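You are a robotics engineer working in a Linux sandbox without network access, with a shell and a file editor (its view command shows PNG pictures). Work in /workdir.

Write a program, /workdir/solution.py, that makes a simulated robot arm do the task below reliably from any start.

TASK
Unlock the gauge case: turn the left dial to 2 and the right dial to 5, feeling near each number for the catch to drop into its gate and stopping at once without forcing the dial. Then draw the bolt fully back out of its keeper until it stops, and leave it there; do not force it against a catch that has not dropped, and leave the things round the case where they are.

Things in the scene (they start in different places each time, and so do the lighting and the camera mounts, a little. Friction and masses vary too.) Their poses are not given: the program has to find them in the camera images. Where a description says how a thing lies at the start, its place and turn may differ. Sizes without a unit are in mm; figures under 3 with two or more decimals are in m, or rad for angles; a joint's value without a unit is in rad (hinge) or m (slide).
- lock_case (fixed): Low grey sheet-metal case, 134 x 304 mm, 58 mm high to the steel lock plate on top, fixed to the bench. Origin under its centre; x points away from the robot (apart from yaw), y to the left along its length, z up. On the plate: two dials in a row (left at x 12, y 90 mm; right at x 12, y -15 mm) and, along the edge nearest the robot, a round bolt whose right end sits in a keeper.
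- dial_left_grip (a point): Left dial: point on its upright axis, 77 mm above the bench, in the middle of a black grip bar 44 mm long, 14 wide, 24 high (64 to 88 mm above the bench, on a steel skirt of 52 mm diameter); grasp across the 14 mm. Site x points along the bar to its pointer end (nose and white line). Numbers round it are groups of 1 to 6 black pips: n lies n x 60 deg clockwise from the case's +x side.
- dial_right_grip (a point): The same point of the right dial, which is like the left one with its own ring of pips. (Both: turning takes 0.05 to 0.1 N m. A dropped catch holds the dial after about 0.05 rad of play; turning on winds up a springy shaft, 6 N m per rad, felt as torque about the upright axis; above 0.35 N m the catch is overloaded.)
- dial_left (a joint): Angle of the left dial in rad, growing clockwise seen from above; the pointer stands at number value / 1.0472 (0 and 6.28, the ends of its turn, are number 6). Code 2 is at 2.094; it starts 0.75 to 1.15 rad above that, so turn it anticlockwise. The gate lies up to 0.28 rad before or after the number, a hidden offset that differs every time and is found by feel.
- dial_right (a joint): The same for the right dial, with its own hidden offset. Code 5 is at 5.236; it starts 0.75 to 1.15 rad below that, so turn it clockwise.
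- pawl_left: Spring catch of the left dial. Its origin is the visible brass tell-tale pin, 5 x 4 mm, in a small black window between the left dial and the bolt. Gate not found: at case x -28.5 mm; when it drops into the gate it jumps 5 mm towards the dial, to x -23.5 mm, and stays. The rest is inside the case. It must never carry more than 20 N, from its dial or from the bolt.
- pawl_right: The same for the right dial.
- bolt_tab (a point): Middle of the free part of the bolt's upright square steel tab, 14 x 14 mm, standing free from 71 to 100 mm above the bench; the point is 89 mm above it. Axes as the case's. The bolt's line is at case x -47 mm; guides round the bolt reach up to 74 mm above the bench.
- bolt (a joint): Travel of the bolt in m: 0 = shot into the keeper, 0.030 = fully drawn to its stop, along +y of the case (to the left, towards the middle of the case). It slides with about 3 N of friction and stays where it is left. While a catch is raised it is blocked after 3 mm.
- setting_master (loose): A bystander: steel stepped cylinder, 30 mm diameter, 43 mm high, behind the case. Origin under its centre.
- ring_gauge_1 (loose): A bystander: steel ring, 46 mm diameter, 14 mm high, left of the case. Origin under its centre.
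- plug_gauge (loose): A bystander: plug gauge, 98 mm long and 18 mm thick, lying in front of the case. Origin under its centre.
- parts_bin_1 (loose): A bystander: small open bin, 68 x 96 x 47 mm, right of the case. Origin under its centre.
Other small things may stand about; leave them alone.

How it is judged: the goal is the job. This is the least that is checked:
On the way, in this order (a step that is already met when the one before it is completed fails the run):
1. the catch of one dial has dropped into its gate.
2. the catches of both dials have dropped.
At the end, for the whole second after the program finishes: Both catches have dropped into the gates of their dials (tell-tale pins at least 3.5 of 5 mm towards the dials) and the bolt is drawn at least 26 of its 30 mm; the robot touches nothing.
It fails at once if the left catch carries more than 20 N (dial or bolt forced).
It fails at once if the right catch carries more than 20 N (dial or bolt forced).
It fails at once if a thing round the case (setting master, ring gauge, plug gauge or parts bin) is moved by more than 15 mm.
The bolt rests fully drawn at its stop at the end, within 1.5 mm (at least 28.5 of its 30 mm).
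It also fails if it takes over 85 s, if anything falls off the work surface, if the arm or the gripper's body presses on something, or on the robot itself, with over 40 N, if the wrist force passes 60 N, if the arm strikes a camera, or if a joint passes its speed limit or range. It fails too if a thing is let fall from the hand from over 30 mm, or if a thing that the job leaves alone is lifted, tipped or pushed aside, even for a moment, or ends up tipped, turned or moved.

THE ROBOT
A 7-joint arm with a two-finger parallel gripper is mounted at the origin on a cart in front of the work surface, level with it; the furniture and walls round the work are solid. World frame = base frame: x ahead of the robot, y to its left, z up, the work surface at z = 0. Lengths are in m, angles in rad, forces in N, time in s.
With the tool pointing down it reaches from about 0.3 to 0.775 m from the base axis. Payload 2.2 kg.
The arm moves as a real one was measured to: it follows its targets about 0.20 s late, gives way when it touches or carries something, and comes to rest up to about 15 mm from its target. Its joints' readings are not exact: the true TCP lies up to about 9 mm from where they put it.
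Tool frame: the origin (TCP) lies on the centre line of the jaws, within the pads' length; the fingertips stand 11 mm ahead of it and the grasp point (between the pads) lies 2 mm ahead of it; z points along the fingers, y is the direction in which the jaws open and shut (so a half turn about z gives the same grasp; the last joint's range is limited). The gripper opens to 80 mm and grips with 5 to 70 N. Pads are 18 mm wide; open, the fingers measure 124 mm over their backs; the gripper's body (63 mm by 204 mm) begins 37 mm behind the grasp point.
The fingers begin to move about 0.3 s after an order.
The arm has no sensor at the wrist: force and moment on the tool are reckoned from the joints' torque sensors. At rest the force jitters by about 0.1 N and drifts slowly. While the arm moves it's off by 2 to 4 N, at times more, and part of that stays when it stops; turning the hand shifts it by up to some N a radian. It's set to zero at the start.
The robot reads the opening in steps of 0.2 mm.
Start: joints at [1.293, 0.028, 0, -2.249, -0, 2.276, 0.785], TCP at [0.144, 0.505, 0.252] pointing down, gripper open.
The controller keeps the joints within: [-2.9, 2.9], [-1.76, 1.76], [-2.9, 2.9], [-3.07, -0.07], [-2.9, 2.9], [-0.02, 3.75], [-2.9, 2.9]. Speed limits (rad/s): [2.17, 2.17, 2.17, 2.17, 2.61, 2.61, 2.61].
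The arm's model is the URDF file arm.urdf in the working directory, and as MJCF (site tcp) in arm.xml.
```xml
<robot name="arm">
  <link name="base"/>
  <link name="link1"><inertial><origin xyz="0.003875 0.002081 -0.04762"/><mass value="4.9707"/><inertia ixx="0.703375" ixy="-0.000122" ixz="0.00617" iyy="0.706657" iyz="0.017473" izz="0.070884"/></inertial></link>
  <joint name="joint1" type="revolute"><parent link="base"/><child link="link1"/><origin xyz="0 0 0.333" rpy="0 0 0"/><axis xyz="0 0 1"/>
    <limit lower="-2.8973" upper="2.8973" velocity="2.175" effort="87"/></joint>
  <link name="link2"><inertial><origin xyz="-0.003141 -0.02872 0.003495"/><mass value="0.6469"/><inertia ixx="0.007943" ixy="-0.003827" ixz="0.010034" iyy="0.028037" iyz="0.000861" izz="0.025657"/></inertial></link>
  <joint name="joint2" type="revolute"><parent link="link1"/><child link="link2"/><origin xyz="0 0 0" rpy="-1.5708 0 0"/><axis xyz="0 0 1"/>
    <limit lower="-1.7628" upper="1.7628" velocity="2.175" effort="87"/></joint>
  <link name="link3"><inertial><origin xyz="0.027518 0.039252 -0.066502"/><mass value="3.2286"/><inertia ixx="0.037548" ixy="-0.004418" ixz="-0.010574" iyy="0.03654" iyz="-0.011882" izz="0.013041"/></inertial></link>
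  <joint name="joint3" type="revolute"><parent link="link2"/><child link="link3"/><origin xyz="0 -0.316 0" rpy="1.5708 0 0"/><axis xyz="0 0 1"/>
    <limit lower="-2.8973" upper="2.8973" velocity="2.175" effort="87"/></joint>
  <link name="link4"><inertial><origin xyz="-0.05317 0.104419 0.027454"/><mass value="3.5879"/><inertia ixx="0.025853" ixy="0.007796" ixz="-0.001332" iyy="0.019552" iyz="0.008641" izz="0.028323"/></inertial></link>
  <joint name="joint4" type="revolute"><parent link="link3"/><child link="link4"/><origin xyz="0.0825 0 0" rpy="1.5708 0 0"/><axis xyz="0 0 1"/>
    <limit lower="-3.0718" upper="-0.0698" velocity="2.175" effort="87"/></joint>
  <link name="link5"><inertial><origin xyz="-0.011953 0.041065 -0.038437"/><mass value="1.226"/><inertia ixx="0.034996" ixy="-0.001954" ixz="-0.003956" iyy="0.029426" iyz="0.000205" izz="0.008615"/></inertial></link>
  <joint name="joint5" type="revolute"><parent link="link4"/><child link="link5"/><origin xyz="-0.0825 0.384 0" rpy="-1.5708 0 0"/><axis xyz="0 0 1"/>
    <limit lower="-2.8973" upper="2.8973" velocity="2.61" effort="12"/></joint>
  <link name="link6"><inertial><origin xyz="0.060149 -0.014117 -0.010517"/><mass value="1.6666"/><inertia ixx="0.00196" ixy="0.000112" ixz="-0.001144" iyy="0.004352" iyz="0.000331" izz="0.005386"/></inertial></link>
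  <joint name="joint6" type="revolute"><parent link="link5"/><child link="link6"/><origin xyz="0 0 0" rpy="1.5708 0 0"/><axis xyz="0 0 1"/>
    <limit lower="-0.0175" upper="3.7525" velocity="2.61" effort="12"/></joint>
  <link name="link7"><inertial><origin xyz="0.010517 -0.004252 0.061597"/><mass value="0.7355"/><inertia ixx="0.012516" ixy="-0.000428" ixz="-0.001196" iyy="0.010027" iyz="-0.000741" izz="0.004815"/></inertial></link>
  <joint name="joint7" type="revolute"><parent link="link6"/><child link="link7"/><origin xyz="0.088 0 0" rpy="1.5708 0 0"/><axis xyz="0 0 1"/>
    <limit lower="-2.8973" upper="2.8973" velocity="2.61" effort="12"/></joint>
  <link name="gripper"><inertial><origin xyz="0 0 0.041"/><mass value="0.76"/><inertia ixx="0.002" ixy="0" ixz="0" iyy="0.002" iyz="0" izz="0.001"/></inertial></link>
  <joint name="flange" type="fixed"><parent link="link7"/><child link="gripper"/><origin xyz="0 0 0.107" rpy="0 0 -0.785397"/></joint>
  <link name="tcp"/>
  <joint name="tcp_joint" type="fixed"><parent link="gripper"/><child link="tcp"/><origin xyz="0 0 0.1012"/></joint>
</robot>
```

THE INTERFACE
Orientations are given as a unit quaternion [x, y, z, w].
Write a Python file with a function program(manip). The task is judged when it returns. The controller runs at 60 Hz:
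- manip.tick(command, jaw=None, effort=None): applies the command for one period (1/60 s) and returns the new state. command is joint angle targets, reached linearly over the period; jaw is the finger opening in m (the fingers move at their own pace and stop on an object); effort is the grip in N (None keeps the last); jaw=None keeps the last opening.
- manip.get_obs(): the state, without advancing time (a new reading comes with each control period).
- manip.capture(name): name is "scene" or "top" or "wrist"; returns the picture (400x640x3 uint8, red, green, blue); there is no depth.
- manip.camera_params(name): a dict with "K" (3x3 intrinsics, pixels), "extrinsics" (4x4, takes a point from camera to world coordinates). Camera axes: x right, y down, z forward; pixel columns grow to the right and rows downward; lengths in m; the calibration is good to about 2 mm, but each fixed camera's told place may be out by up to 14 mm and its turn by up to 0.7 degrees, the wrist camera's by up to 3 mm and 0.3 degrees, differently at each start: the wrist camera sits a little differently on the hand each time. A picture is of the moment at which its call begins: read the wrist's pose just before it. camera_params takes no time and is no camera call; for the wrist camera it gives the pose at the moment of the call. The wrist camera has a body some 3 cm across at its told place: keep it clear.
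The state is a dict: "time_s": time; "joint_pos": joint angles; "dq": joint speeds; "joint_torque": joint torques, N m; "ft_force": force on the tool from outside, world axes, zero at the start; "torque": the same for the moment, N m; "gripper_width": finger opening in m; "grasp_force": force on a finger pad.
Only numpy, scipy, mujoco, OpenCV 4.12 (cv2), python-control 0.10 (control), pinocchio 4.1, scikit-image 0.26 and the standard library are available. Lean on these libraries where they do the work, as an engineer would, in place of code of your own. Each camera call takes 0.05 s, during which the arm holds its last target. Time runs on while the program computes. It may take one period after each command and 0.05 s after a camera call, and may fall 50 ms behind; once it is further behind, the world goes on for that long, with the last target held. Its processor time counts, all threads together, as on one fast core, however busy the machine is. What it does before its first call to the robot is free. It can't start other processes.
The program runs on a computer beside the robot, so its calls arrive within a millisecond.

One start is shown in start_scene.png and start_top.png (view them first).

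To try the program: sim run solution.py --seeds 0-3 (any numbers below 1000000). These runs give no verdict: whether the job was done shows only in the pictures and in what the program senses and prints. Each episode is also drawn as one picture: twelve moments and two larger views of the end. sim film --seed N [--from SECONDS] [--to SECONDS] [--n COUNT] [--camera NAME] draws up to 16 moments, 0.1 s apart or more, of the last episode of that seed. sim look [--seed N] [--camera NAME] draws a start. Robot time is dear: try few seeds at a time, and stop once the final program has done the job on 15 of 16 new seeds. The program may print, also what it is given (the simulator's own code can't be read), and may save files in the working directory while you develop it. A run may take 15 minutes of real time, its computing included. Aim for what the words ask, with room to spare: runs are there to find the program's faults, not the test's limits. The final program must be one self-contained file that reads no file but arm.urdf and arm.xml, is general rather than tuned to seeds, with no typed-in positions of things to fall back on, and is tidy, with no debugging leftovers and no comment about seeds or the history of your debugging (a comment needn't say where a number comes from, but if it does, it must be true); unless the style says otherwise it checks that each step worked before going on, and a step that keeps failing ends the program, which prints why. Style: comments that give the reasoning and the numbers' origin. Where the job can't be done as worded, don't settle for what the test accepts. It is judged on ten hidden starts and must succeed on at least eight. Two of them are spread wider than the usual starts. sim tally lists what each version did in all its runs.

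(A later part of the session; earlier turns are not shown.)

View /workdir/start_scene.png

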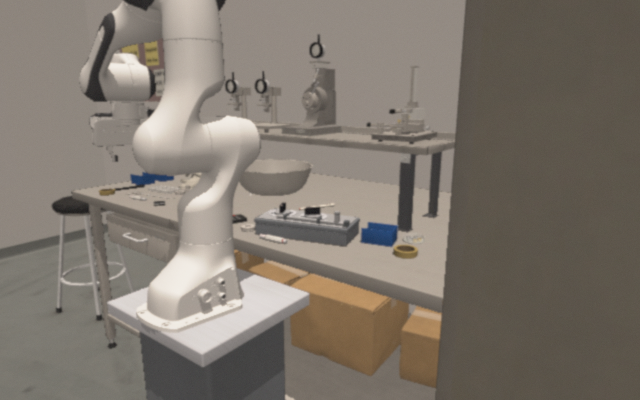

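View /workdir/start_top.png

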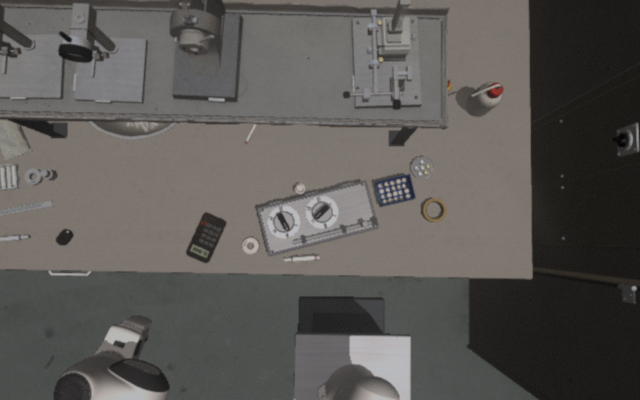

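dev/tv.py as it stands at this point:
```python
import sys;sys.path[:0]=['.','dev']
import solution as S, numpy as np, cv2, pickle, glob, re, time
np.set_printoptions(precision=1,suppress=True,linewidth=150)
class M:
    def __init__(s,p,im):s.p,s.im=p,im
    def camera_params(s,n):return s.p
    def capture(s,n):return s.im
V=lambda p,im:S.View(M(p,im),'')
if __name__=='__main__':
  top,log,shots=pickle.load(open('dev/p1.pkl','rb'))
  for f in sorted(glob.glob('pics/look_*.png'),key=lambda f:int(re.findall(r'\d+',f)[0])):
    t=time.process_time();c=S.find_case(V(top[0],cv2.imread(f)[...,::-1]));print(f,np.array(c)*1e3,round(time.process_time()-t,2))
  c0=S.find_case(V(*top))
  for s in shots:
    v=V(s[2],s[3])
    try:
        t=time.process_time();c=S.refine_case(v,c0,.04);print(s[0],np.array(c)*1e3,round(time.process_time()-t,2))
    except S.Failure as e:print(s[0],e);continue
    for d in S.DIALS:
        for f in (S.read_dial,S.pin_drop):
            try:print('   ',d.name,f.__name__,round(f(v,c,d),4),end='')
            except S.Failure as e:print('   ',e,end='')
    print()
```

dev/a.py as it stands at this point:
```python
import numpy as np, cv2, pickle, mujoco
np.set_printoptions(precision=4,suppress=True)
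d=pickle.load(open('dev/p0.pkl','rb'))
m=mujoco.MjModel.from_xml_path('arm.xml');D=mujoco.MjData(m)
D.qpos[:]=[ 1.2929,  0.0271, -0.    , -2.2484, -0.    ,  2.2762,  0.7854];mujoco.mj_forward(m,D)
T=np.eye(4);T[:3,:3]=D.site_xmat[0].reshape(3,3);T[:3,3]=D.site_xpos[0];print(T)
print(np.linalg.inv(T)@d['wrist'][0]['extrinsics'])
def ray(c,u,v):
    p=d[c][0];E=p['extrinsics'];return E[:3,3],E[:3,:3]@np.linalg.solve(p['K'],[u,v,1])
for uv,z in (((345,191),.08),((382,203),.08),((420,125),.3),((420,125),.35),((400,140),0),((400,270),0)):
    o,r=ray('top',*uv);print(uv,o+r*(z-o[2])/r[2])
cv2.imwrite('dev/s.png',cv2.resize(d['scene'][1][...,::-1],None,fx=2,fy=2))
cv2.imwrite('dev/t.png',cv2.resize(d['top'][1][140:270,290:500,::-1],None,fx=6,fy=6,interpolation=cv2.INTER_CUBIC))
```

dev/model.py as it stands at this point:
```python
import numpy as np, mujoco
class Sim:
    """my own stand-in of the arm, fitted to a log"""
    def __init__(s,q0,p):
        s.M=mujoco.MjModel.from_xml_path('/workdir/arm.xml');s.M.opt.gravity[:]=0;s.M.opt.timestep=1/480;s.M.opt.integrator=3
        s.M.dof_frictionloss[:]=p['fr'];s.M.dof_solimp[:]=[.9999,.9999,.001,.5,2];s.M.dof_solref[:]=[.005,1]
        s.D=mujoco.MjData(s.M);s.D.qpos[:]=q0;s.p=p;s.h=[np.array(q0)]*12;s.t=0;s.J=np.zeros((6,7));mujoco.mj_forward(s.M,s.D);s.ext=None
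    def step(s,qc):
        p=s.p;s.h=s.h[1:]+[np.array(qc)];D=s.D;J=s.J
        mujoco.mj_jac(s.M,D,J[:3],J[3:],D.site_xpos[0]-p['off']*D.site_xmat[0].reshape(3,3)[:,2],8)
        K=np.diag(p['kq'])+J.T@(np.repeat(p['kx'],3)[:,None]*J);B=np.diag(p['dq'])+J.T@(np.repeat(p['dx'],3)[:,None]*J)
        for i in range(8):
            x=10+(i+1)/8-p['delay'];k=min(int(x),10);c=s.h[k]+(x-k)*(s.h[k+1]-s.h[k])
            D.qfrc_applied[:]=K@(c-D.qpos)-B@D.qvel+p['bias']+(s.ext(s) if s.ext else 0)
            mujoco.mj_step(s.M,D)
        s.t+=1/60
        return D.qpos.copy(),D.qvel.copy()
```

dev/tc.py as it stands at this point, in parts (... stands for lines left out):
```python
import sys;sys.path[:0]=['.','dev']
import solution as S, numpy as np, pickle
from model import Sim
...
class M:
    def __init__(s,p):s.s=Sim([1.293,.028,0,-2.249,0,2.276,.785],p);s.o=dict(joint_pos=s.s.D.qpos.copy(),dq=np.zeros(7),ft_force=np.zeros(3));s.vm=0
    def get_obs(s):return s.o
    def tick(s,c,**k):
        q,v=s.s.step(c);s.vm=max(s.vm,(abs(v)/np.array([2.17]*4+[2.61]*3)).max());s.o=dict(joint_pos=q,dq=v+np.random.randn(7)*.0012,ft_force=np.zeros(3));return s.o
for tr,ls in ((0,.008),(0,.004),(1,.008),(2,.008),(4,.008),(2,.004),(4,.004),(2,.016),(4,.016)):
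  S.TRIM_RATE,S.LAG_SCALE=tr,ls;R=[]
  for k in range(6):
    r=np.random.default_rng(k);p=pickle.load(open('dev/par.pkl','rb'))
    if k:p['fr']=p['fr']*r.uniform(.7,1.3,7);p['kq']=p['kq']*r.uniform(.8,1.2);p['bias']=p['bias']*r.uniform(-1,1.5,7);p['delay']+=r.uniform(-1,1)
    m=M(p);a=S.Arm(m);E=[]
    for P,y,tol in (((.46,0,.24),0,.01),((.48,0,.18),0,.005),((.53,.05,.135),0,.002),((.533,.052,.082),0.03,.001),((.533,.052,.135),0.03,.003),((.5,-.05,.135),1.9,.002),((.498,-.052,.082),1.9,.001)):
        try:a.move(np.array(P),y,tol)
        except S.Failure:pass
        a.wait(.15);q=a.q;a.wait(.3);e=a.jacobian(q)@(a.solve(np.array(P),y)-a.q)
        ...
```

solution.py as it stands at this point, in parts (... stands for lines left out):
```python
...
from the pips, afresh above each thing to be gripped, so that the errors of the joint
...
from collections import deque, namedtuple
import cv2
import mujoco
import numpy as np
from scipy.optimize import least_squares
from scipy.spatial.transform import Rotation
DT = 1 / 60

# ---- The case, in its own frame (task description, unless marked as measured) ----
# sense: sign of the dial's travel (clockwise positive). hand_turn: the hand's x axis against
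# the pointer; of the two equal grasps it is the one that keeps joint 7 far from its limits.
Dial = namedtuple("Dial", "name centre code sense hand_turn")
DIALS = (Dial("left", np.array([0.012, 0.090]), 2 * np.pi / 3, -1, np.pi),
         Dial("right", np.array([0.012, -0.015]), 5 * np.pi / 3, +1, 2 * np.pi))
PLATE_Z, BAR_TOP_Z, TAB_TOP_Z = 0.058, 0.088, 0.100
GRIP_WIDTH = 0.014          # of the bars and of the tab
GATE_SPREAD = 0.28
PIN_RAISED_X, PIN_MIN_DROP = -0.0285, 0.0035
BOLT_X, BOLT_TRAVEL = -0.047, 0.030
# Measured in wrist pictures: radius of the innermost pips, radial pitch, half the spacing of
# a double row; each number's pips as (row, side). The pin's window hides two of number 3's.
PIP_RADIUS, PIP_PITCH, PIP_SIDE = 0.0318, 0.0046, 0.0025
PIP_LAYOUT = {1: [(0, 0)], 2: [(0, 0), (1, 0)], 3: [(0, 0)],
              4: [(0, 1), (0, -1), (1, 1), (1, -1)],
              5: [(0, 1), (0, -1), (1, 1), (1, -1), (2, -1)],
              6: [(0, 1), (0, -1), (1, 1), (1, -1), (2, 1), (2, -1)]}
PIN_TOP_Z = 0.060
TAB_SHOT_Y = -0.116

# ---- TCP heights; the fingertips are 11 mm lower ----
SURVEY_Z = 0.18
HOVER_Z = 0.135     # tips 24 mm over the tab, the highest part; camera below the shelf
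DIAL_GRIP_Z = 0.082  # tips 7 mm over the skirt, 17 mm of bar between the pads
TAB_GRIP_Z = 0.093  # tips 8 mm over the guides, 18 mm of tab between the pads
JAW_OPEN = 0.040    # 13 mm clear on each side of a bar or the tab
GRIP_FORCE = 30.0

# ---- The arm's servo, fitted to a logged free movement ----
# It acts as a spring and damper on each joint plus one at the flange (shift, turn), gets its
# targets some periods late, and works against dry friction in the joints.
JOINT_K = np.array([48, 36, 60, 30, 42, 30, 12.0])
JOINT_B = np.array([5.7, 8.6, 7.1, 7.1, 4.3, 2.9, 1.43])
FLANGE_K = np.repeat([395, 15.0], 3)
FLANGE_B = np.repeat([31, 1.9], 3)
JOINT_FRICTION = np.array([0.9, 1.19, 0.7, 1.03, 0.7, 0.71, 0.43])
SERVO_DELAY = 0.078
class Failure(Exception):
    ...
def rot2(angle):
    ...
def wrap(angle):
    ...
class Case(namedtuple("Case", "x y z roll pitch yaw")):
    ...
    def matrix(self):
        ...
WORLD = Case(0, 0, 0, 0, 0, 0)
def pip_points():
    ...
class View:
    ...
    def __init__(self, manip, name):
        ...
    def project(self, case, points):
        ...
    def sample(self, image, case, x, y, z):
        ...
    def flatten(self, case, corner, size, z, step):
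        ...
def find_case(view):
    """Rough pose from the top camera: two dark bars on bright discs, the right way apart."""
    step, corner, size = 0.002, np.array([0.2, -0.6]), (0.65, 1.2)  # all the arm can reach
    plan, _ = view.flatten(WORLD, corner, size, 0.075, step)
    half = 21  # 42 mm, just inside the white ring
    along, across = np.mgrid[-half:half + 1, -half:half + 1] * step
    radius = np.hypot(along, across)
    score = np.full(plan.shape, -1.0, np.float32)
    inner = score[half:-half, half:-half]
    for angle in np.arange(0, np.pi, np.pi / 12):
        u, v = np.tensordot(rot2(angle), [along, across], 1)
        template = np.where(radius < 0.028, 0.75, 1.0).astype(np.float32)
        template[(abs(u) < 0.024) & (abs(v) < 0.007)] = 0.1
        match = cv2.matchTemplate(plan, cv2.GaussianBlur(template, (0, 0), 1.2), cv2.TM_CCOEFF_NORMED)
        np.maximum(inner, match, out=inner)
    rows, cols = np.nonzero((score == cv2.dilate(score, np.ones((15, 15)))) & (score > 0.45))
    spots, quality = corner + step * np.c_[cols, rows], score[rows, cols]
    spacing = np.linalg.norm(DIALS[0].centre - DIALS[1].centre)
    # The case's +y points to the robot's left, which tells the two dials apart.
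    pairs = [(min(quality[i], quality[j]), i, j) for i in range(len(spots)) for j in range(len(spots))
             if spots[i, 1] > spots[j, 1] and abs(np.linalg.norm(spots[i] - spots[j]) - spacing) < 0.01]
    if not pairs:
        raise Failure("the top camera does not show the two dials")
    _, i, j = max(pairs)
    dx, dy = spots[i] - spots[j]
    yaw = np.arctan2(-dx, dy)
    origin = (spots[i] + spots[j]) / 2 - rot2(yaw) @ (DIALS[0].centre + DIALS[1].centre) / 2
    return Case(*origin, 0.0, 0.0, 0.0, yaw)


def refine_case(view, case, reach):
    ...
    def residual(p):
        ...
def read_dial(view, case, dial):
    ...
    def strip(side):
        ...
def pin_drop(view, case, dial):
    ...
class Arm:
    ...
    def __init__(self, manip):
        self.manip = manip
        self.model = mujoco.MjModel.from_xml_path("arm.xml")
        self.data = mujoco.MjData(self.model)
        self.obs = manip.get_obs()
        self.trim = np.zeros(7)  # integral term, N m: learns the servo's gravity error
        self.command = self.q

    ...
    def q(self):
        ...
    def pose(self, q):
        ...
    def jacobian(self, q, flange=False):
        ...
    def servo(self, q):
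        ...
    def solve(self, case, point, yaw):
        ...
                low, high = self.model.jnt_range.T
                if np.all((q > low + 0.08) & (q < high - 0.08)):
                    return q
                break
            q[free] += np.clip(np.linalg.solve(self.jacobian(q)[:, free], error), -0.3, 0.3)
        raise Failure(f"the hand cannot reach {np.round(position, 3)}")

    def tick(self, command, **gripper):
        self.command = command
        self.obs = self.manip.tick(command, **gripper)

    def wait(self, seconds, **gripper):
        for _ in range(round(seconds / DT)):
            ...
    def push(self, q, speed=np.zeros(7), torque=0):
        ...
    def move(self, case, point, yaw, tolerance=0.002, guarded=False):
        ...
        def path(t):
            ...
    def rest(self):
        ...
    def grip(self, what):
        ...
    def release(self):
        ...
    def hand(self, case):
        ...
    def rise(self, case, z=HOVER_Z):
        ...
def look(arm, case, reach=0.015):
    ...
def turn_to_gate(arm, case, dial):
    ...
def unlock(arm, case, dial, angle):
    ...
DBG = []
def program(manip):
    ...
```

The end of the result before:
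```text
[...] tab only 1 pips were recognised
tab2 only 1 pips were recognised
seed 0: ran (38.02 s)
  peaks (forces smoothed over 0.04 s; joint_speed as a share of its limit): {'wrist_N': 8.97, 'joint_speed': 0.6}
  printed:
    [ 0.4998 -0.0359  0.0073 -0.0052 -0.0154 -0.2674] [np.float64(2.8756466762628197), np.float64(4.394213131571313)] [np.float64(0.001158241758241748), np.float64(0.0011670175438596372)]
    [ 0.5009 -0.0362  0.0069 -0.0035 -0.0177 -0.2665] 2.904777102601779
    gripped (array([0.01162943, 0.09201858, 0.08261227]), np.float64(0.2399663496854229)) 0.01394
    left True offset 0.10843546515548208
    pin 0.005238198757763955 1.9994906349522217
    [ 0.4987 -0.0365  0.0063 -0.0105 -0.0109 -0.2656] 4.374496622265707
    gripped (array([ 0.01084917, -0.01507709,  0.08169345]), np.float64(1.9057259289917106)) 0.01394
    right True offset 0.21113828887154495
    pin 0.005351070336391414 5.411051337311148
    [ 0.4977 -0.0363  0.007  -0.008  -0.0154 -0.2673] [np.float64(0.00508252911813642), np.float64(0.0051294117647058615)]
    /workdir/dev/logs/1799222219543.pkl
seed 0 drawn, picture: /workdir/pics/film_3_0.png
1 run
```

```bash
cd /workdir; cat > dev/pl.py <<'E'
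from tv import *
import matplotlib; matplotlib.use('Agg'); import matplotlib.pyplot as P
log,shots,dbg=pickle.load(open(sorted(glob.glob('dev/logs/*'))[-1],'rb'))
t=np.array([o['time_s'] for q,o in log]);qc=np.array([q for q,o in log]);g=lambda k:np.array([o[k] for q,o in log])
dbg=np.array(dbg);k=np.nonzero(np.diff(dbg[:,0])>1)[0][0]+1
f,a=P.subplots(5,2,figsize=(18,14),sharex='col')
for j,d in enumerate((dbg[:k],dbg[k:])):
    s=(t>d[0,0]-3)&(t<d[-1,0]+2)
    a[0,j].plot(d[:,0],d[:,2]);a[0,j].set_ylim(-.1,.3);a[1,j].plot(t[s],g('torque')[s,2]);a[2,j].plot(t[s],g('ft_force')[s]);a[3,j].plot(t[s],g('dq')[s]);a[4,j].plot(t[s],g('grasp_force')[s])
for x in a.ravel():x.grid()
P.tight_layout();P.savefig('m.png',dpi=90)
ims=[s[3][...,::-1] for s in shots]
cv2.imwrite('m2.png',np.vstack([np.hstack(ims[i:i+2]) for i in (0,2,4,6)]))
E
python dev/pl.py
```

View /workdir/m.png

View /workdir/m2.png

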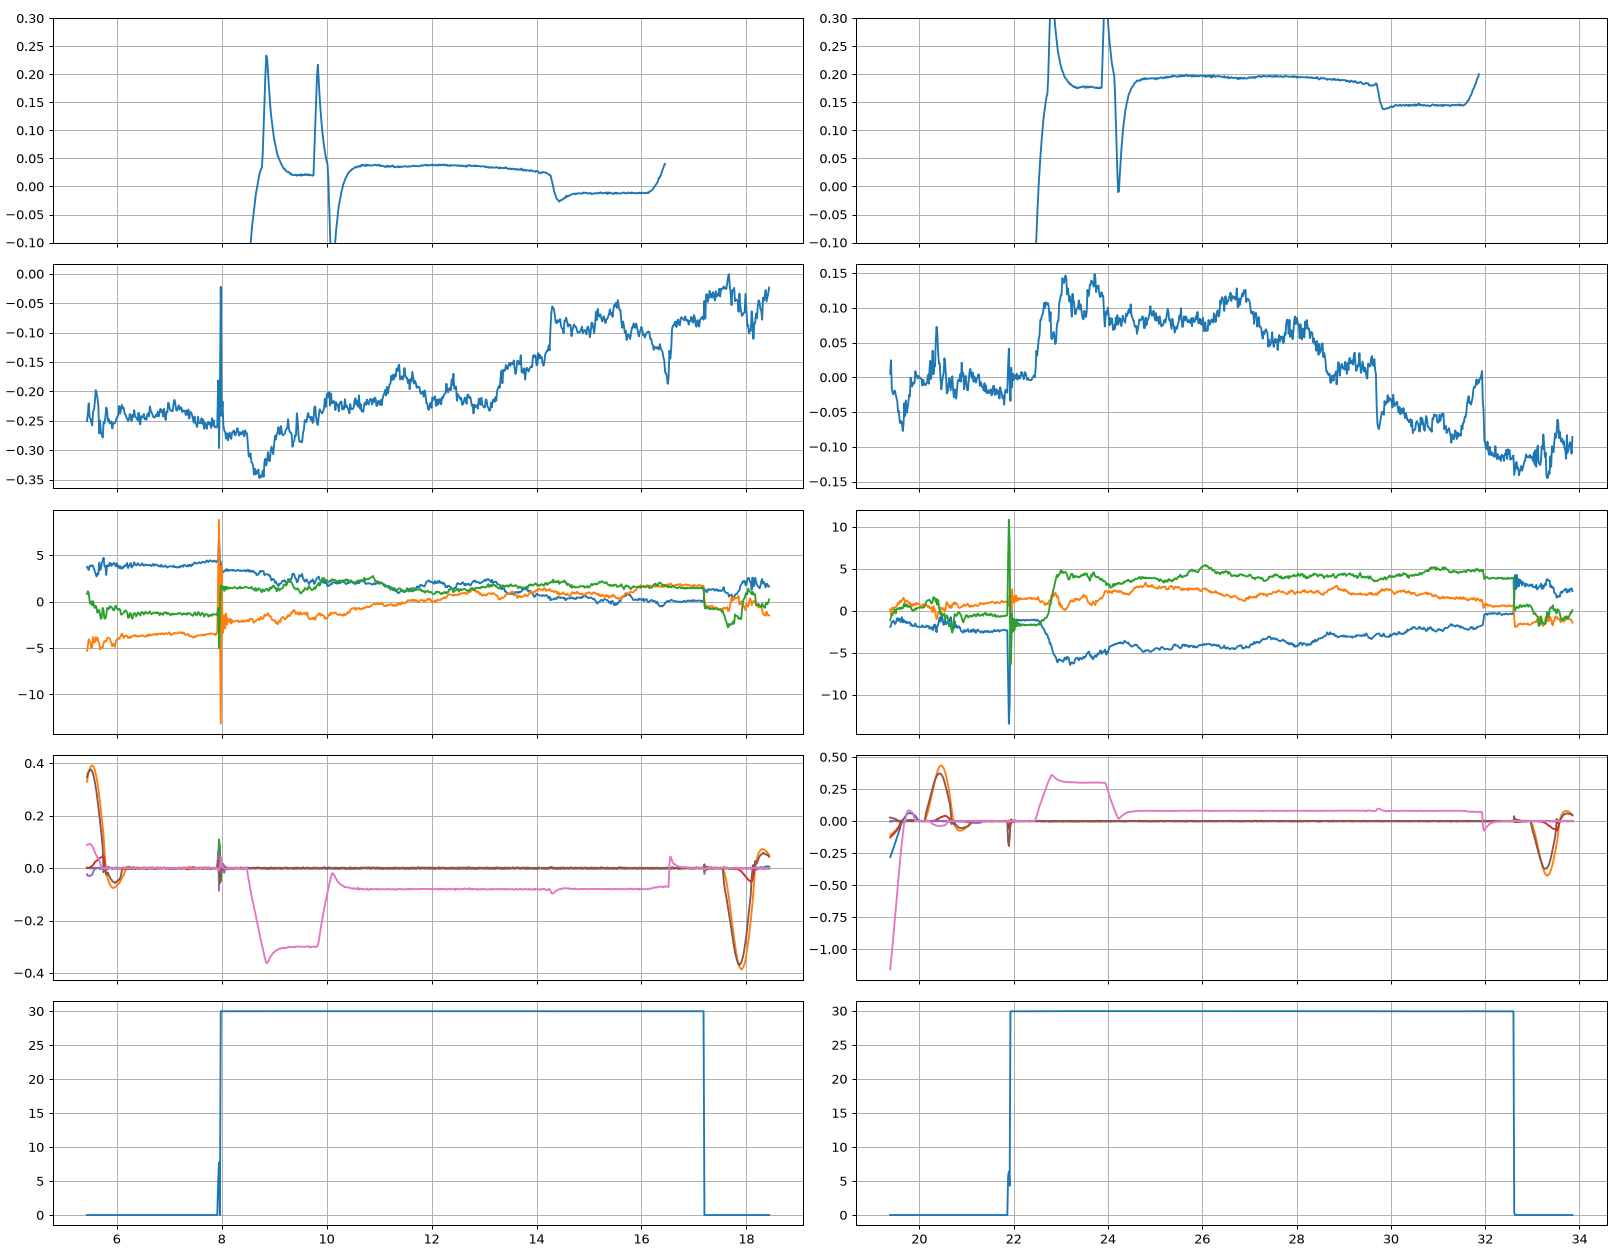

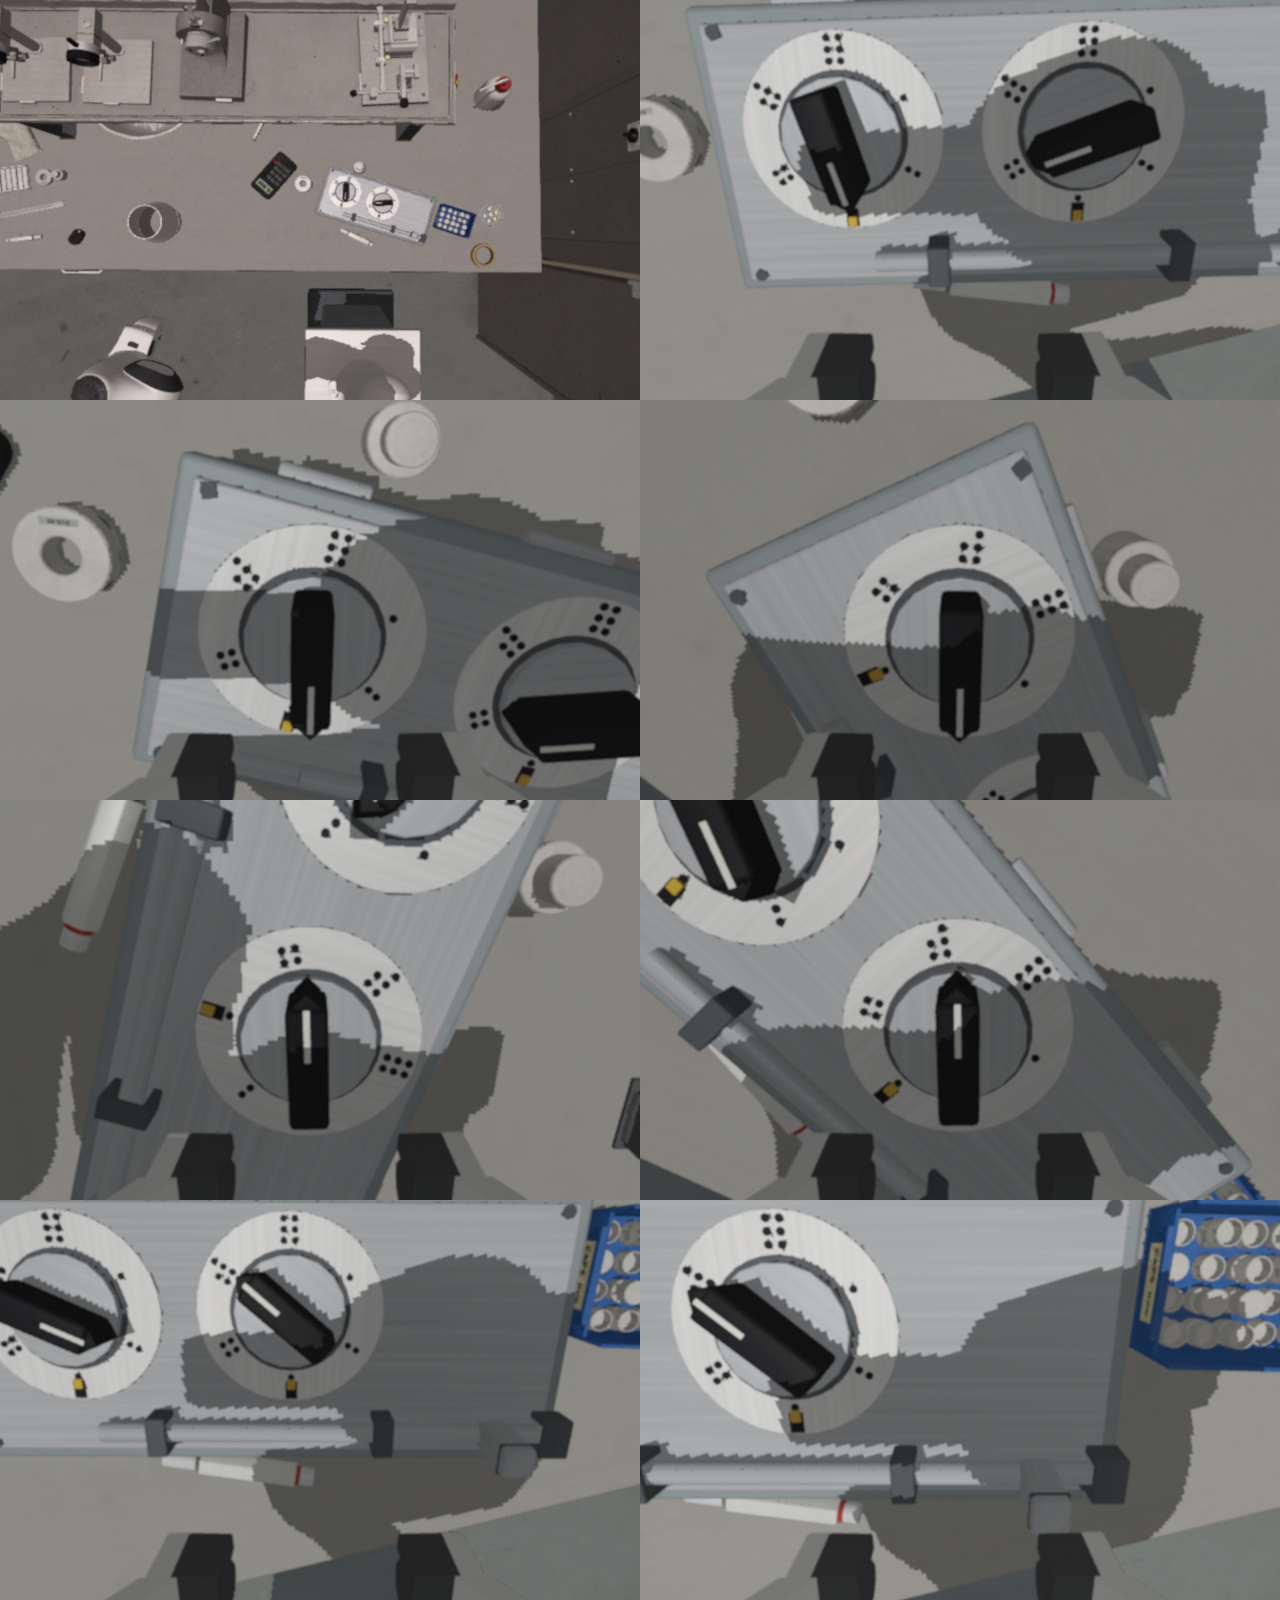

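```bash
cd /workdir; cat > dev/tb.py <<'E'
from tv import *
log,shots,dbg=pickle.load(open(sorted(glob.glob('dev/logs/*'))[-1],'rb'))
c0=S.find_case(V(*shots[0][2:]));O=[]
for s in shots[-2:]:
    v=V(*s[2:]);c=S.refine_case(v,c0,.04);c=S.refine_case(v,c,.01);c0=c
    y,x=np.meshgrid(np.arange(-.05,-.16,-.0001),np.arange(-.005,-.07,-.0001))
    im=cv2.convertScaleAbs(v.sample(v.rgb,c,x,y,.1)[...,::-1],alpha=2)
    for yy in range(0,1100,100):cv2.line(im,(yy,0),(yy,20),(0,0,255));cv2.putText(im,str(-50-yy//10),(yy,35),0,.5,(0,0,255))
    for xx in (350,490):cv2.line(im,(400,xx),(500,xx),(0,0,255))
    O.append(im)
cv2.imwrite('m.png',np.vstack(O))
E
python dev/tb.py
```

View /workdir/m.png

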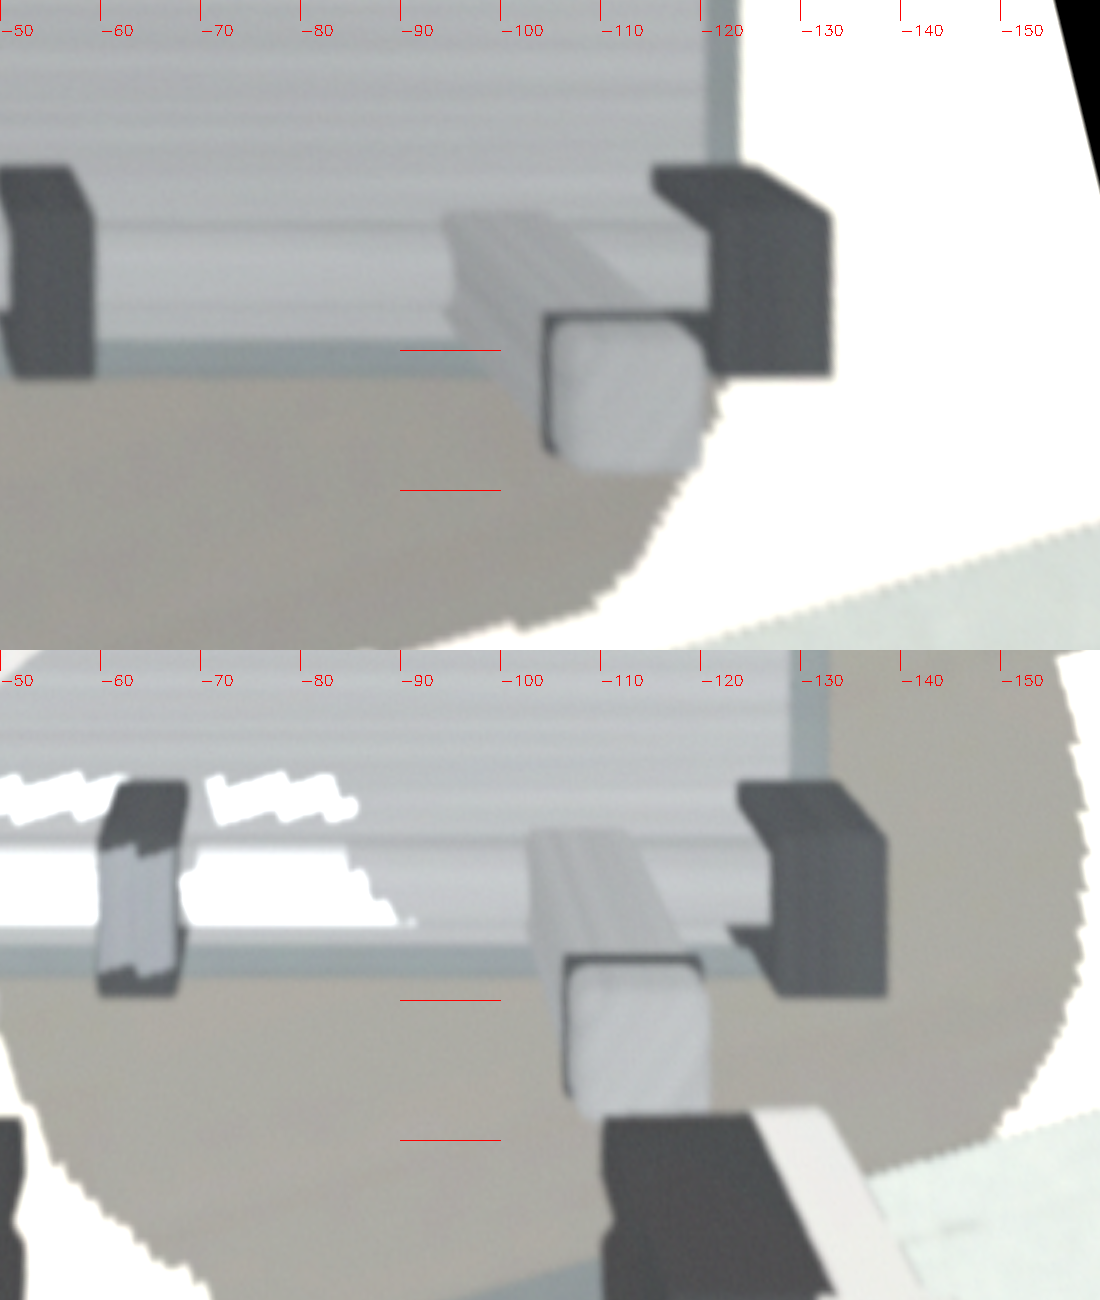

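```bash
cd /workdir; python - <<'E'
s=open('solution.py').read()
def rep(a,b):
    global s
    assert s.count(a)==1,a
    s=s.replace(a,b)
rep("PIN_RAISED_X, PIN_MIN_DROP = -0.0285, 0.0035","PIN_RAISED_X = -0.0285")
rep('''PIN_TOP_Z = 0.060
TAB_SHOT_Y = -0.116
''','''# Also measured there: the top of the pins, and where the tab stands with the bolt shot.
PIN_TOP_Z = 0.060
TAB_SHOT_Y = -0.115
# A dropped pin must show the task's 3.5 mm plus 0.3 mm for the reading (raised: about 1 mm).
PIN_MIN_DROP = 0.0038
''')
rep("PLATE_Z, BAR_TOP_Z, TAB_TOP_Z = 0.058, 0.088, 0.100","PLATE_Z, BAR_TOP_Z = 0.058, 0.088")
rep('''SURVEY_Z = 0.18
HOVER_Z = 0.135     # tips 24 mm over the tab, the highest part; camera below the shelf
DIAL_GRIP_Z = 0.082  # tips 7 mm over the skirt, 17 mm of bar between the pads
TAB_GRIP_Z = 0.093  # tips 8 mm over the guides, 18 mm of tab between the pads
JAW_OPEN = 0.040    # 13 mm clear on each side of a bar or the tab
GRIP_FORCE = 30.0
''','''TRANSIT_Z = 0.24     # about the starting height, above the things on the bench
SURVEY_Z = 0.19      # both dials fit in the wrist picture
HOVER_Z = 0.135      # tips 24 mm over the tab, the highest part; camera below the shelf
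DIAL_GRIP_Z = 0.082  # tips 7 mm over the skirt, 17 mm of bar between the pads
TAB_GRIP_Z = 0.093   # tips 8 mm over the guides, 18 mm of tab between the pads
JAW_OPEN = 0.040     # 13 mm clear on each side of a bar or the tab
GRIP_FORCE = 30.0    # holds 0.5 N m across the 18 mm pads, so the hand's angle is the dial's

# ---- Feeling ----
# In logged turns the drag falls by about 0.04 N m as the catch drops off the dial's rim; that
# is the signal to stop. If it is missed, the shaft's wind-up is the second one: at this speed
# the 0.1 s needed to stop adds 0.06 N m, so 0.1 + 0.04 + 0.06 stays well under 0.35 N m.
TURN_SPEED = 0.1
DROP_STEP, WIND_UP_STEP = 0.02, 0.04
GATE_MARGIN = 0.2    # for the gate's own width (about 0.15 as logged) and the error of the angle
# The pull is held to half of what a catch may carry and to over three times the bolt's friction.
DRAW_SPEED, BOLT_FRICTION, MAX_PULL = 0.012, 3.0, 10.0
ATTEMPTS = 3
''')
rep('''GRIP_WIDTH = 0.014          # of''','''GRIP_WIDTH = 0.014  # of''')
s=s[:s.index("    def tick(self, command")]
s+='''    def inertia(self, q, acceleration):
        """Joint torque needed for `acceleration`."""
        self.data.qpos[:] = q
        mujoco.mj_fwdPosition(self.model, self.data)
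        torque = np.zeros(7)
        mujoco.mj_mulM(self.model, self.data, torque, acceleration)
        return torque

    def hand(self, case):
        """TCP position in the case's frame and the yaw of the hand's x axis there, unwrapped."""
        p, r = self.pose(self.q)
        to_case = np.linalg.inv(case.matrix())[:3]
        axis = to_case[:, :3] @ r[:, 0]
        nominal = np.pi / 4 + self.q[0] - self.q[6] - case.yaw
        return to_case @ [*p, 1], nominal + wrap(np.arctan2(axis[1], axis[0]) - nominal)

    def tick(self, command, **gripper):
        self.sent.append(command)
        self.obs = self.manip.tick(command, **gripper)

    def wait(self, seconds, **gripper):
        for _ in range(round(seconds / DT)):
            self.tick(self.sent[-1], **gripper)

    def drive(self, q, speed=np.zeros(7), torque=0):
        """Send the target at which the servo, passing q at `speed`, gives `torque`."""
        stiffness, damping = self.servo(q)
        self.tick(q + np.linalg.solve(stiffness, damping @ speed + torque + self.trim))

    def effort(self):
        """Torque the servo now spends on friction and contact, from its deflection.

        The encoders are far quieter than the torque sensors, whose reading about the upright
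        axis wanders by as much as a catch's signal while the hand turns.
        """
        stiffness, damping = self.servo(self.q)
        whole, part = divmod(SERVO_DELAY / DT, 1)
        target = (1 - part) * self.sent[-1 - int(whole)] + part * self.sent[-2 - int(whole)]
        return stiffness @ (target - self.q) - damping @ self.obs["dq"] - self.trim

    def rest(self):
        """Stay here with the servo's spring slack, so that friction holds the arm still."""
        self.drive(self.q)

    def move(self, case, point, yaw, tolerance=0.002, guarded=False):
        """Smooth move in joint space, then close in until the TCP is within `tolerance`."""
        start, goal = self.q, self.solve(case, point, yaw)
        travel = goal - start
        distance = np.linalg.norm(self.pose(goal)[0] - self.pose(start)[0])
        # The peak speed is 1.9 times the mean: about 60 % of each joint's limit at most.
        duration = max(0.7, abs(travel[:6]).max() / 0.65, abs(travel[6]) / 0.8,
                       (5 if guarded else 3) * distance ** 0.5)
        lift = self.obs["ft_force"][2]

        def path(t):
            s = np.clip(t / duration, 0, 1)
            return start + travel * s ** 3 * (10 - 15 * s + 6 * s * s)

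        for t in np.arange(0, duration + 2.0, DT):
            # A target sent now acts SERVO_DELAY after the end of this period.
            before, ahead, after = (path(t + SERVO_DELAY + k * DT) for k in range(3))
            speed = (after - before) / (2 * DT)
            lag = path(t) - self.q
            self.trim += 3 * DT * self.servo(self.q)[0] @ np.clip(lag, -0.005, 0.005)
            self.trim = np.clip(self.trim, -1.5, 1.5)
            # Cancel each joint's friction in the direction it has to move; the ramps (tuned on
            # a model of the servo) keep this from chattering round the goal.
            friction = JOINT_FRICTION * np.clip(speed / 0.02 + lag / 0.005, -1, 1)
            self.drive(ahead, speed, friction + self.inertia(ahead, (after - 2 * ahead + before) / DT ** 2))
            if guarded and self.obs["ft_force"][2] - lift > 10:  # the reading errs by 4 N
                self.rest()
                raise Failure("the fingers met something on the way down")
            miss = self.jacobian(goal) @ (goal - self.q)
            shift, turn = np.linalg.norm(miss[:3]), np.linalg.norm(miss[3:])
            if t > duration and shift < tolerance and turn < 8 * tolerance and abs(self.obs["dq"]).max() < 0.015:
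                break
        self.rest()
        if shift > tolerance + 0.003:
            raise Failure(f"the hand stopped {1e3 * shift:.0f} mm from its goal")

    def grip(self, what):
        # Close the last part slowly: one finger may touch first and has to shift the arm.
        for jaw in np.arange(GRIP_WIDTH + 0.012, GRIP_WIDTH - 0.004, -0.02 * DT):
            self.wait(DT, jaw=jaw, effort=GRIP_FORCE)
        self.wait(0.5, jaw=0.0)
        self.rest()
        self.wait(0.15)
        width = self.obs["gripper_width"]
        if abs(width - GRIP_WIDTH) > 0.003 or self.obs["grasp_force"] < GRIP_FORCE / 2:
            raise Failure(f"{what} is not between the pads (opening {1e3 * width:.1f} mm)")

    def release(self):
        for _ in range(round(2.0 / DT)):
            self.wait(DT, jaw=JAW_OPEN)
            if abs(self.obs["gripper_width"] - JAW_OPEN) < 0.003:
                return
        raise Failure("the fingers did not open")


# ------------------------------------------------------------------ the job

class Job:
    """The steps of the task, sharing the latest estimate of the case's pose."""

    def __init__(self, manip):
        self.manip, self.arm = manip, Arm(manip)
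        self.case = WORLD
        self.angles = {}  # last known angle of each dial, by name

    def run(self):
        self.retry(self.approach)
        self.retry(self.survey)
        for dial in DIALS:
            self.retry(self.unlock, dial)
        self.retry(self.draw_bolt)

    def retry(self, step, *args):
        for attempt in range(ATTEMPTS):
            try:
                return step(attempt, *args)
            except Failure as failure:
                print(f"{step.__name__}, attempt {attempt + 1}: {failure}")
                reason = failure
                self.let_go()
        raise Failure(f"{step.__name__} failed {ATTEMPTS} times, last because {reason}")

    def let_go(self):
        """Open the fingers and, if they are down among the parts, lift them straight out."""
        self.arm.release()
        point, yaw = self.arm.hand(self.case)
        if point[2] < HOVER_Z - 0.01:
            self.arm.move(self.case, (*point[:2], HOVER_Z), yaw, tolerance=0.003)

    def look(self, reach=0.015):
        view = View(self.manip, "wrist")
        self.case = refine_case(view, self.case, reach)
        return view

    def approach(self, _attempt):
        self.case = find_case(View(self.manip, "top"))
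        self.arm.wait(DT, jaw=JAW_OPEN)
        # Stay on the robot's side of the case while high up: the shelf overhangs the far side.
        self.arm.move(self.case, (-0.07, ROW_MIDDLE[1], TRANSIT_Z), 0, tolerance=0.02)

    def survey(self, attempt):
        # Another try is made from a little nearer the robot, which moves the hand's shadow.
        self.arm.move(self.case, (-0.02 - 0.008 * attempt, ROW_MIDDLE[1], SURVEY_Z), 0, tolerance=0.005)
        view = self.look(reach=0.045)  # the top camera errs by up to 14 + 17 mm, the arm by 9
        self.angles = {dial.name: read_dial(view, self.case, dial) for dial in DIALS}

    def unlock(self, attempt, dial):
        arm = self.arm
        arm.move(self.case, (*dial.centre, HOVER_Z + 0.004 * attempt), dial.hand_turn - self.angles[dial.name])
        view = self.look()
        angle = self.angles[dial.name] = read_dial(view, self.case, dial)
        # After a first try the catch may be in already: a locked dial must not be turned again.
        may_be_in = attempt and abs(angle - dial.code) < GATE_SPREAD + GATE_MARGIN
        if may_be_in and pin_drop(view, self.case, dial) > PIN_MIN_DROP:
            return
        arm.move(self.case, (*dial.centre, DIAL_GRIP_Z), dial.hand_turn - angle, tolerance=0.001, guarded=True)
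        arm.grip(f"the {dial.name} dial")
        # Turn the given way, unless an earlier try has passed all of the gate's range.
        past = dial.sense * (angle - dial.code) > GATE_SPREAD + GATE_MARGIN / 2
        felt = self.feel_for_gate(dial, -dial.sense if past else dial.sense, trust_drop=attempt == 0)
        self.angles[dial.name] = self.held_angle(dial)
        self.let_go()
        drop = pin_drop(self.look(), self.case, dial)
        print(f"{dial.name} dial: felt {felt} at {self.angles[dial.name]:.3f} rad; pin in by {1e3 * drop:.1f} mm")
        if drop < PIN_MIN_DROP:
            raise Failure(f"the {dial.name} catch has not dropped")

    def held_angle(self, dial):
        return dial.hand_turn - self.arm.hand(self.case)[1]

    def feel_for_gate(self, dial, sense, trust_drop):
        """Turn the gripped dial with joint 7 alone until the catch is felt; says what was felt."""
        arm = self.arm
        start, wrist = arm.q, sense * np.eye(7)[6]  # joint 7 counts clockwise, like the dials
        to_code = sense * (dial.code - self.held_angle(dial))
        end = to_code + GATE_SPREAD + GATE_MARGIN
        drag, felt, turned, speed = [], "nothing", 0.0, 0.0
        while turned < end:
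            speed = min(TURN_SPEED, speed + 0.4 * DT)
            turned += speed * DT
            arm.drive(start + wrist * turned, wrist * speed, wrist * JOINT_FRICTION)
            # Until the joint has broken loose, the servo's effort says nothing about the dial.
            if drag or wrist @ arm.obs["dq"] > 0.6 * TURN_SPEED:
                drag.append(wrist @ arm.effort())
                DBG.append((arm.obs["time_s"], turned - to_code, drag[-1]))
            if len(drag) < 6:
                continue
            # Against the last 0.6 s, so that friction and its slow drift drop out.
            change = np.mean(drag[-3:]) - np.median(drag[-36:])
            if change > WIND_UP_STEP:
                # Reverse the friction torque for a moment, which brakes and unwinds the shaft.
                arm.drive(arm.q, torque=-wrist * JOINT_FRICTION)
                arm.wait(0.2)
                felt = "the catch hold"
                break
            near_code = turned > to_code - GATE_SPREAD - GATE_MARGIN
            if trust_drop and near_code and change < -DROP_STEP and felt == "nothing":
                # Stop well inside the 0.05 rad of play, with the catch just clear of the edge.
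                felt, end = "the catch drop", turned + 0.015
        arm.rest()
        arm.wait(0.2)
        return felt

    def draw_bolt(self, attempt):
        arm = self.arm
        # One picture with both pins in it, taken close enough to the tab to place it.
        arm.move(self.case, (-0.025 - 0.008 * attempt, -0.025, SURVEY_Z), 0, tolerance=0.005)
        view = self.look()
        for dial in DIALS:
            if pin_drop(view, self.case, dial) < PIN_MIN_DROP:
                raise Failure(f"the {dial.name} catch is up, so the bolt stays where it is")
        # The jaws close along the bolt, so that a pad pushes the tab and cannot slip off it.
        arm.move(self.case, (BOLT_X, self.tab_y, HOVER_Z), 0)
        arm.move(self.case, (BOLT_X, self.tab_y, TAB_GRIP_Z), 0, tolerance=0.001, guarded=True)
        arm.grip("the bolt's tab")
        gripped_y = arm.hand(self.case)[0][1]
        self.pull_to_stop()
        self.tab_y = arm.hand(self.case)[0][1]
        print(f"bolt: stopped after {1e3 * (self.tab_y - gripped_y):.1f} mm")
        # The wrist camera's place errs by up to 3 mm, and the tab's start with it.
        if self.tab_y < TAB_SHOT_Y + BOLT_TRAVEL - 0.005:
            raise Failure("the bolt stuck short of its stop")
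        self.let_go()

    def pull_to_stop(self):
        """Slide the gripped tab along +y with a bounded force until it stands still under it."""
        arm = self.arm
        point, yaw = arm.hand(self.case)
        axis = self.case.matrix()[:3, 1]
        # Joint motion per metre along the bolt, and joint torque per newton of pull.
        stroke = (self.arm.solve(self.case, point + [0, BOLT_TRAVEL, 0], yaw)
                  - self.arm.solve(self.case, point, yaw)) / BOLT_TRAVEL
        per_newton = arm.jacobian(arm.q)[:3].T @ axis
        friction = JOINT_FRICTION * np.clip(stroke * DRAW_SPEED / 0.005, -1, 1)
        start, force = arm.q, np.array(arm.obs["ft_force"])
        progress, pull = [], BOLT_FRICTION
        for _ in range(round(8.0 / DT)):
            progress.append(arm.hand(self.case)[0][1] - point[1])
            speed = axis @ arm.jacobian(arm.q)[:3] @ arm.obs["dq"]
            # The target rides along with the hand, so the pull is set directly. It rises while
            # the bolt is slower than wanted, by 6 N/s once it stands.
            pull = np.clip(pull + 6 * DT * (1 - speed / DRAW_SPEED), 0, MAX_PULL)
            along = progress[-1] + speed * (SERVO_DELAY + DT)
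            arm.drive(start + stroke * along, torque=friction + per_newton * pull)
            resistance = axis @ (force - arm.obs["ft_force"])
            DBG.append((arm.obs["time_s"], progress[-1], pull, resistance))
            standing = len(progress) > 18 and progress[-1] - progress[-18] < 0.0003
            if (standing and pull >= MAX_PULL) or resistance > MAX_PULL + 4:
                break
        else:
            arm.rest()
            raise Failure("the bolt met no stop")
        # Keep a light pull while the fingers open, so that the arm cannot drag the bolt back.
        arm.drive(arm.q, torque=per_newton * BOLT_FRICTION)
        arm.wait(0.2)


DBG = []


def program(manip):
    try:
        Job(manip).run()
        print("Done: both catches are in and the bolt is at its stop.")
    except Failure as failure:
        print(f"Stopped: {failure}")
'''
rep("        self.command = self.q\n","        self.sent = deque([self.q] * 8, maxlen=8)  # the latest targets\n")
rep("        self.angles = {}  # last known angle of each dial, by name\n","        self.angles = {}  # last known angle of each dial, by name\n        self.tab_y = TAB_SHOT_Y\n")
rep("PLATE_Z, BAR_TOP_Z =","ROW_MIDDLE = (DIALS[0].centre + DIALS[1].centre) / 2\nPLATE_Z, BAR_TOP_Z =")
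rep("rot2(yaw) @ (DIALS[0].centre + DIALS[1].centre) / 2","rot2(yaw) @ ROW_MIDDLE")
s=s.replace("self.arm.solve(","arm.solve(")
open('solution.py','w').write(s)
E
cat > dev/tc.py <<'E'
import sys;sys.path[:0]=['.','dev']
import solution as S, numpy as np, pickle, mujoco,time
from model import Sim
np.set_printoptions(precision=2,suppress=True,linewidth=150)
class M:
    def __init__(s,p):s.s=Sim([1.293,.028,0,-2.249,0,2.276,.785],p);s.o=dict(joint_pos=s.s.D.qpos.copy(),dq=np.zeros(7),ft_force=np.zeros(3),time_s=0);s.vm=0;s.z=[]
    def get_obs(s):return s.o
    def tick(s,c,**k):
        q,v=s.s.step(c);s.z.append(s.s.D.site_xpos[0].copy());s.vm=max(s.vm,(abs(v)/np.array([2.17]*4+[2.61]*3)).max());s.o=dict(joint_pos=q,dq=v+np.random.randn(7)*.0012,ft_force=np.zeros(3),time_s=s.s.t);return s.o
import matplotlib; matplotlib.use('Agg'); import matplotlib.pyplot as PL
f,ax=PL.subplots(3,1,figsize=(12,10))
for k in range(8):
    r=np.random.default_rng(k);p=pickle.load(open('dev/par.pkl','rb'))
    if k:p['fr']=p['fr']*r.uniform(.7,1.3,7);p['kq']=p['kq']*r.uniform(.8,1.2);p['bias']=p['bias']*r.uniform(-1,1.5,7);p['delay']+=r.uniform(-1,1)
    m=M(p);j=S.Job(m);a=j.arm;E=[];c=j.case=S.Case(.5,0,0,0,0,r.uniform(-.3,.3))
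    for P,y,tol in (((-.07,.04,.24),0,.02),((-.02,.04,.19),0,.005),((.012,.09,.135),0,.002),((.014,.092,.082),0.03,.001),((.014,.092,.135),0.03,.003),((.012,-.015,.135),1.9,.002),((.01,-.017,.082),1.9,.001),((-.025,-.025,.19),0,.005),((-.047,-.115,.135),0,.002),((-.047,-.115,.093),0,.001)):
        m.z=[];a.move(c,P,y,tol,guarded=tol==.001)
        e=a.jacobian(a.q)@(a.solve(c,P,y)-a.q)
        if tol==.001:E.append([np.linalg.norm(e[:3])*1e3,np.linalg.norm(e[3:])*1e3,1e3*(P[2]-np.min(m.z,0)[2])])
    print(k,round(m.s.t,1),round(m.vm,2),np.max(E,0),end=' ')
    a.wait(.3);p0=m.s.D.site_xpos[0].copy();u=c.matrix()[:3,1];F=[];stop=.03 if k<7 else .003
    def ext(s):
        J=np.zeros((3,7));mujoco.mj_jacSite(s.M,s.D,J,None,0);d=s.D.site_xpos[0]-p0;v=J@s.D.qvel;x=d@u
        fa=-3*np.tanh(v@u/.003)-max(0,x-stop)*2e4-(x>stop)*100*(v@u);F.append(fa)
        return J.T@(fa*u-2e4*(d-x*u)-100*(v-(v@u)*u))
    m.s.ext=ext;S.DBG.clear()
    try:j.pull_to_stop()
    except S.Failure as e:print(e)
    d=np.array(S.DBG);print('bolt',d[-1,1]*1e3,d[-1,0]-d[0,0],min(F));ax[0].plot(d[:,1]);ax[1].plot(d[:,2]);ax[2].plot(F)
PL.savefig('m.png')
E
python dev/tc.py
```

View /workdir/m.png

```text
0 14.5 0.57 [ 0.96  2.46 -0.14] bolt 30.398152066664533 3.6999999999999176 -8.76068375983991
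1 14.8 0.57 [0.99 1.78 0.26] bolt 30.374284727131883 3.6999999999998856 -8.367589538891334
2 15.9 0.58 [0.95 2.77 1.54] bolt 30.477749498833223 3.6999999999997897 -10.437092634260273
3 16.5 0.58 [0.96 4.5  1.55] bolt 30.44741772030332 3.6999999999997897 -9.862683598856936
4 14.3 0.58 [0.69 2.12 0.06] bolt 30.36593525919204 3.699999999999939 -8.110777493605589
5 20.8 0.58 [1.25 1.52 1.69] bolt 30.471206907295933 3.6999999999997897 -10.292173789500877
6 15.0 0.58 [0.94 2.83 0.94] bolt 30.494035550717015 3.6666666666665293 -10.717434879867445
7 14.9 0.57 [ 0.97  2.06 -0.38] bolt 3.3917149866269787 1.4333333333333318 -8.652485984669873
```

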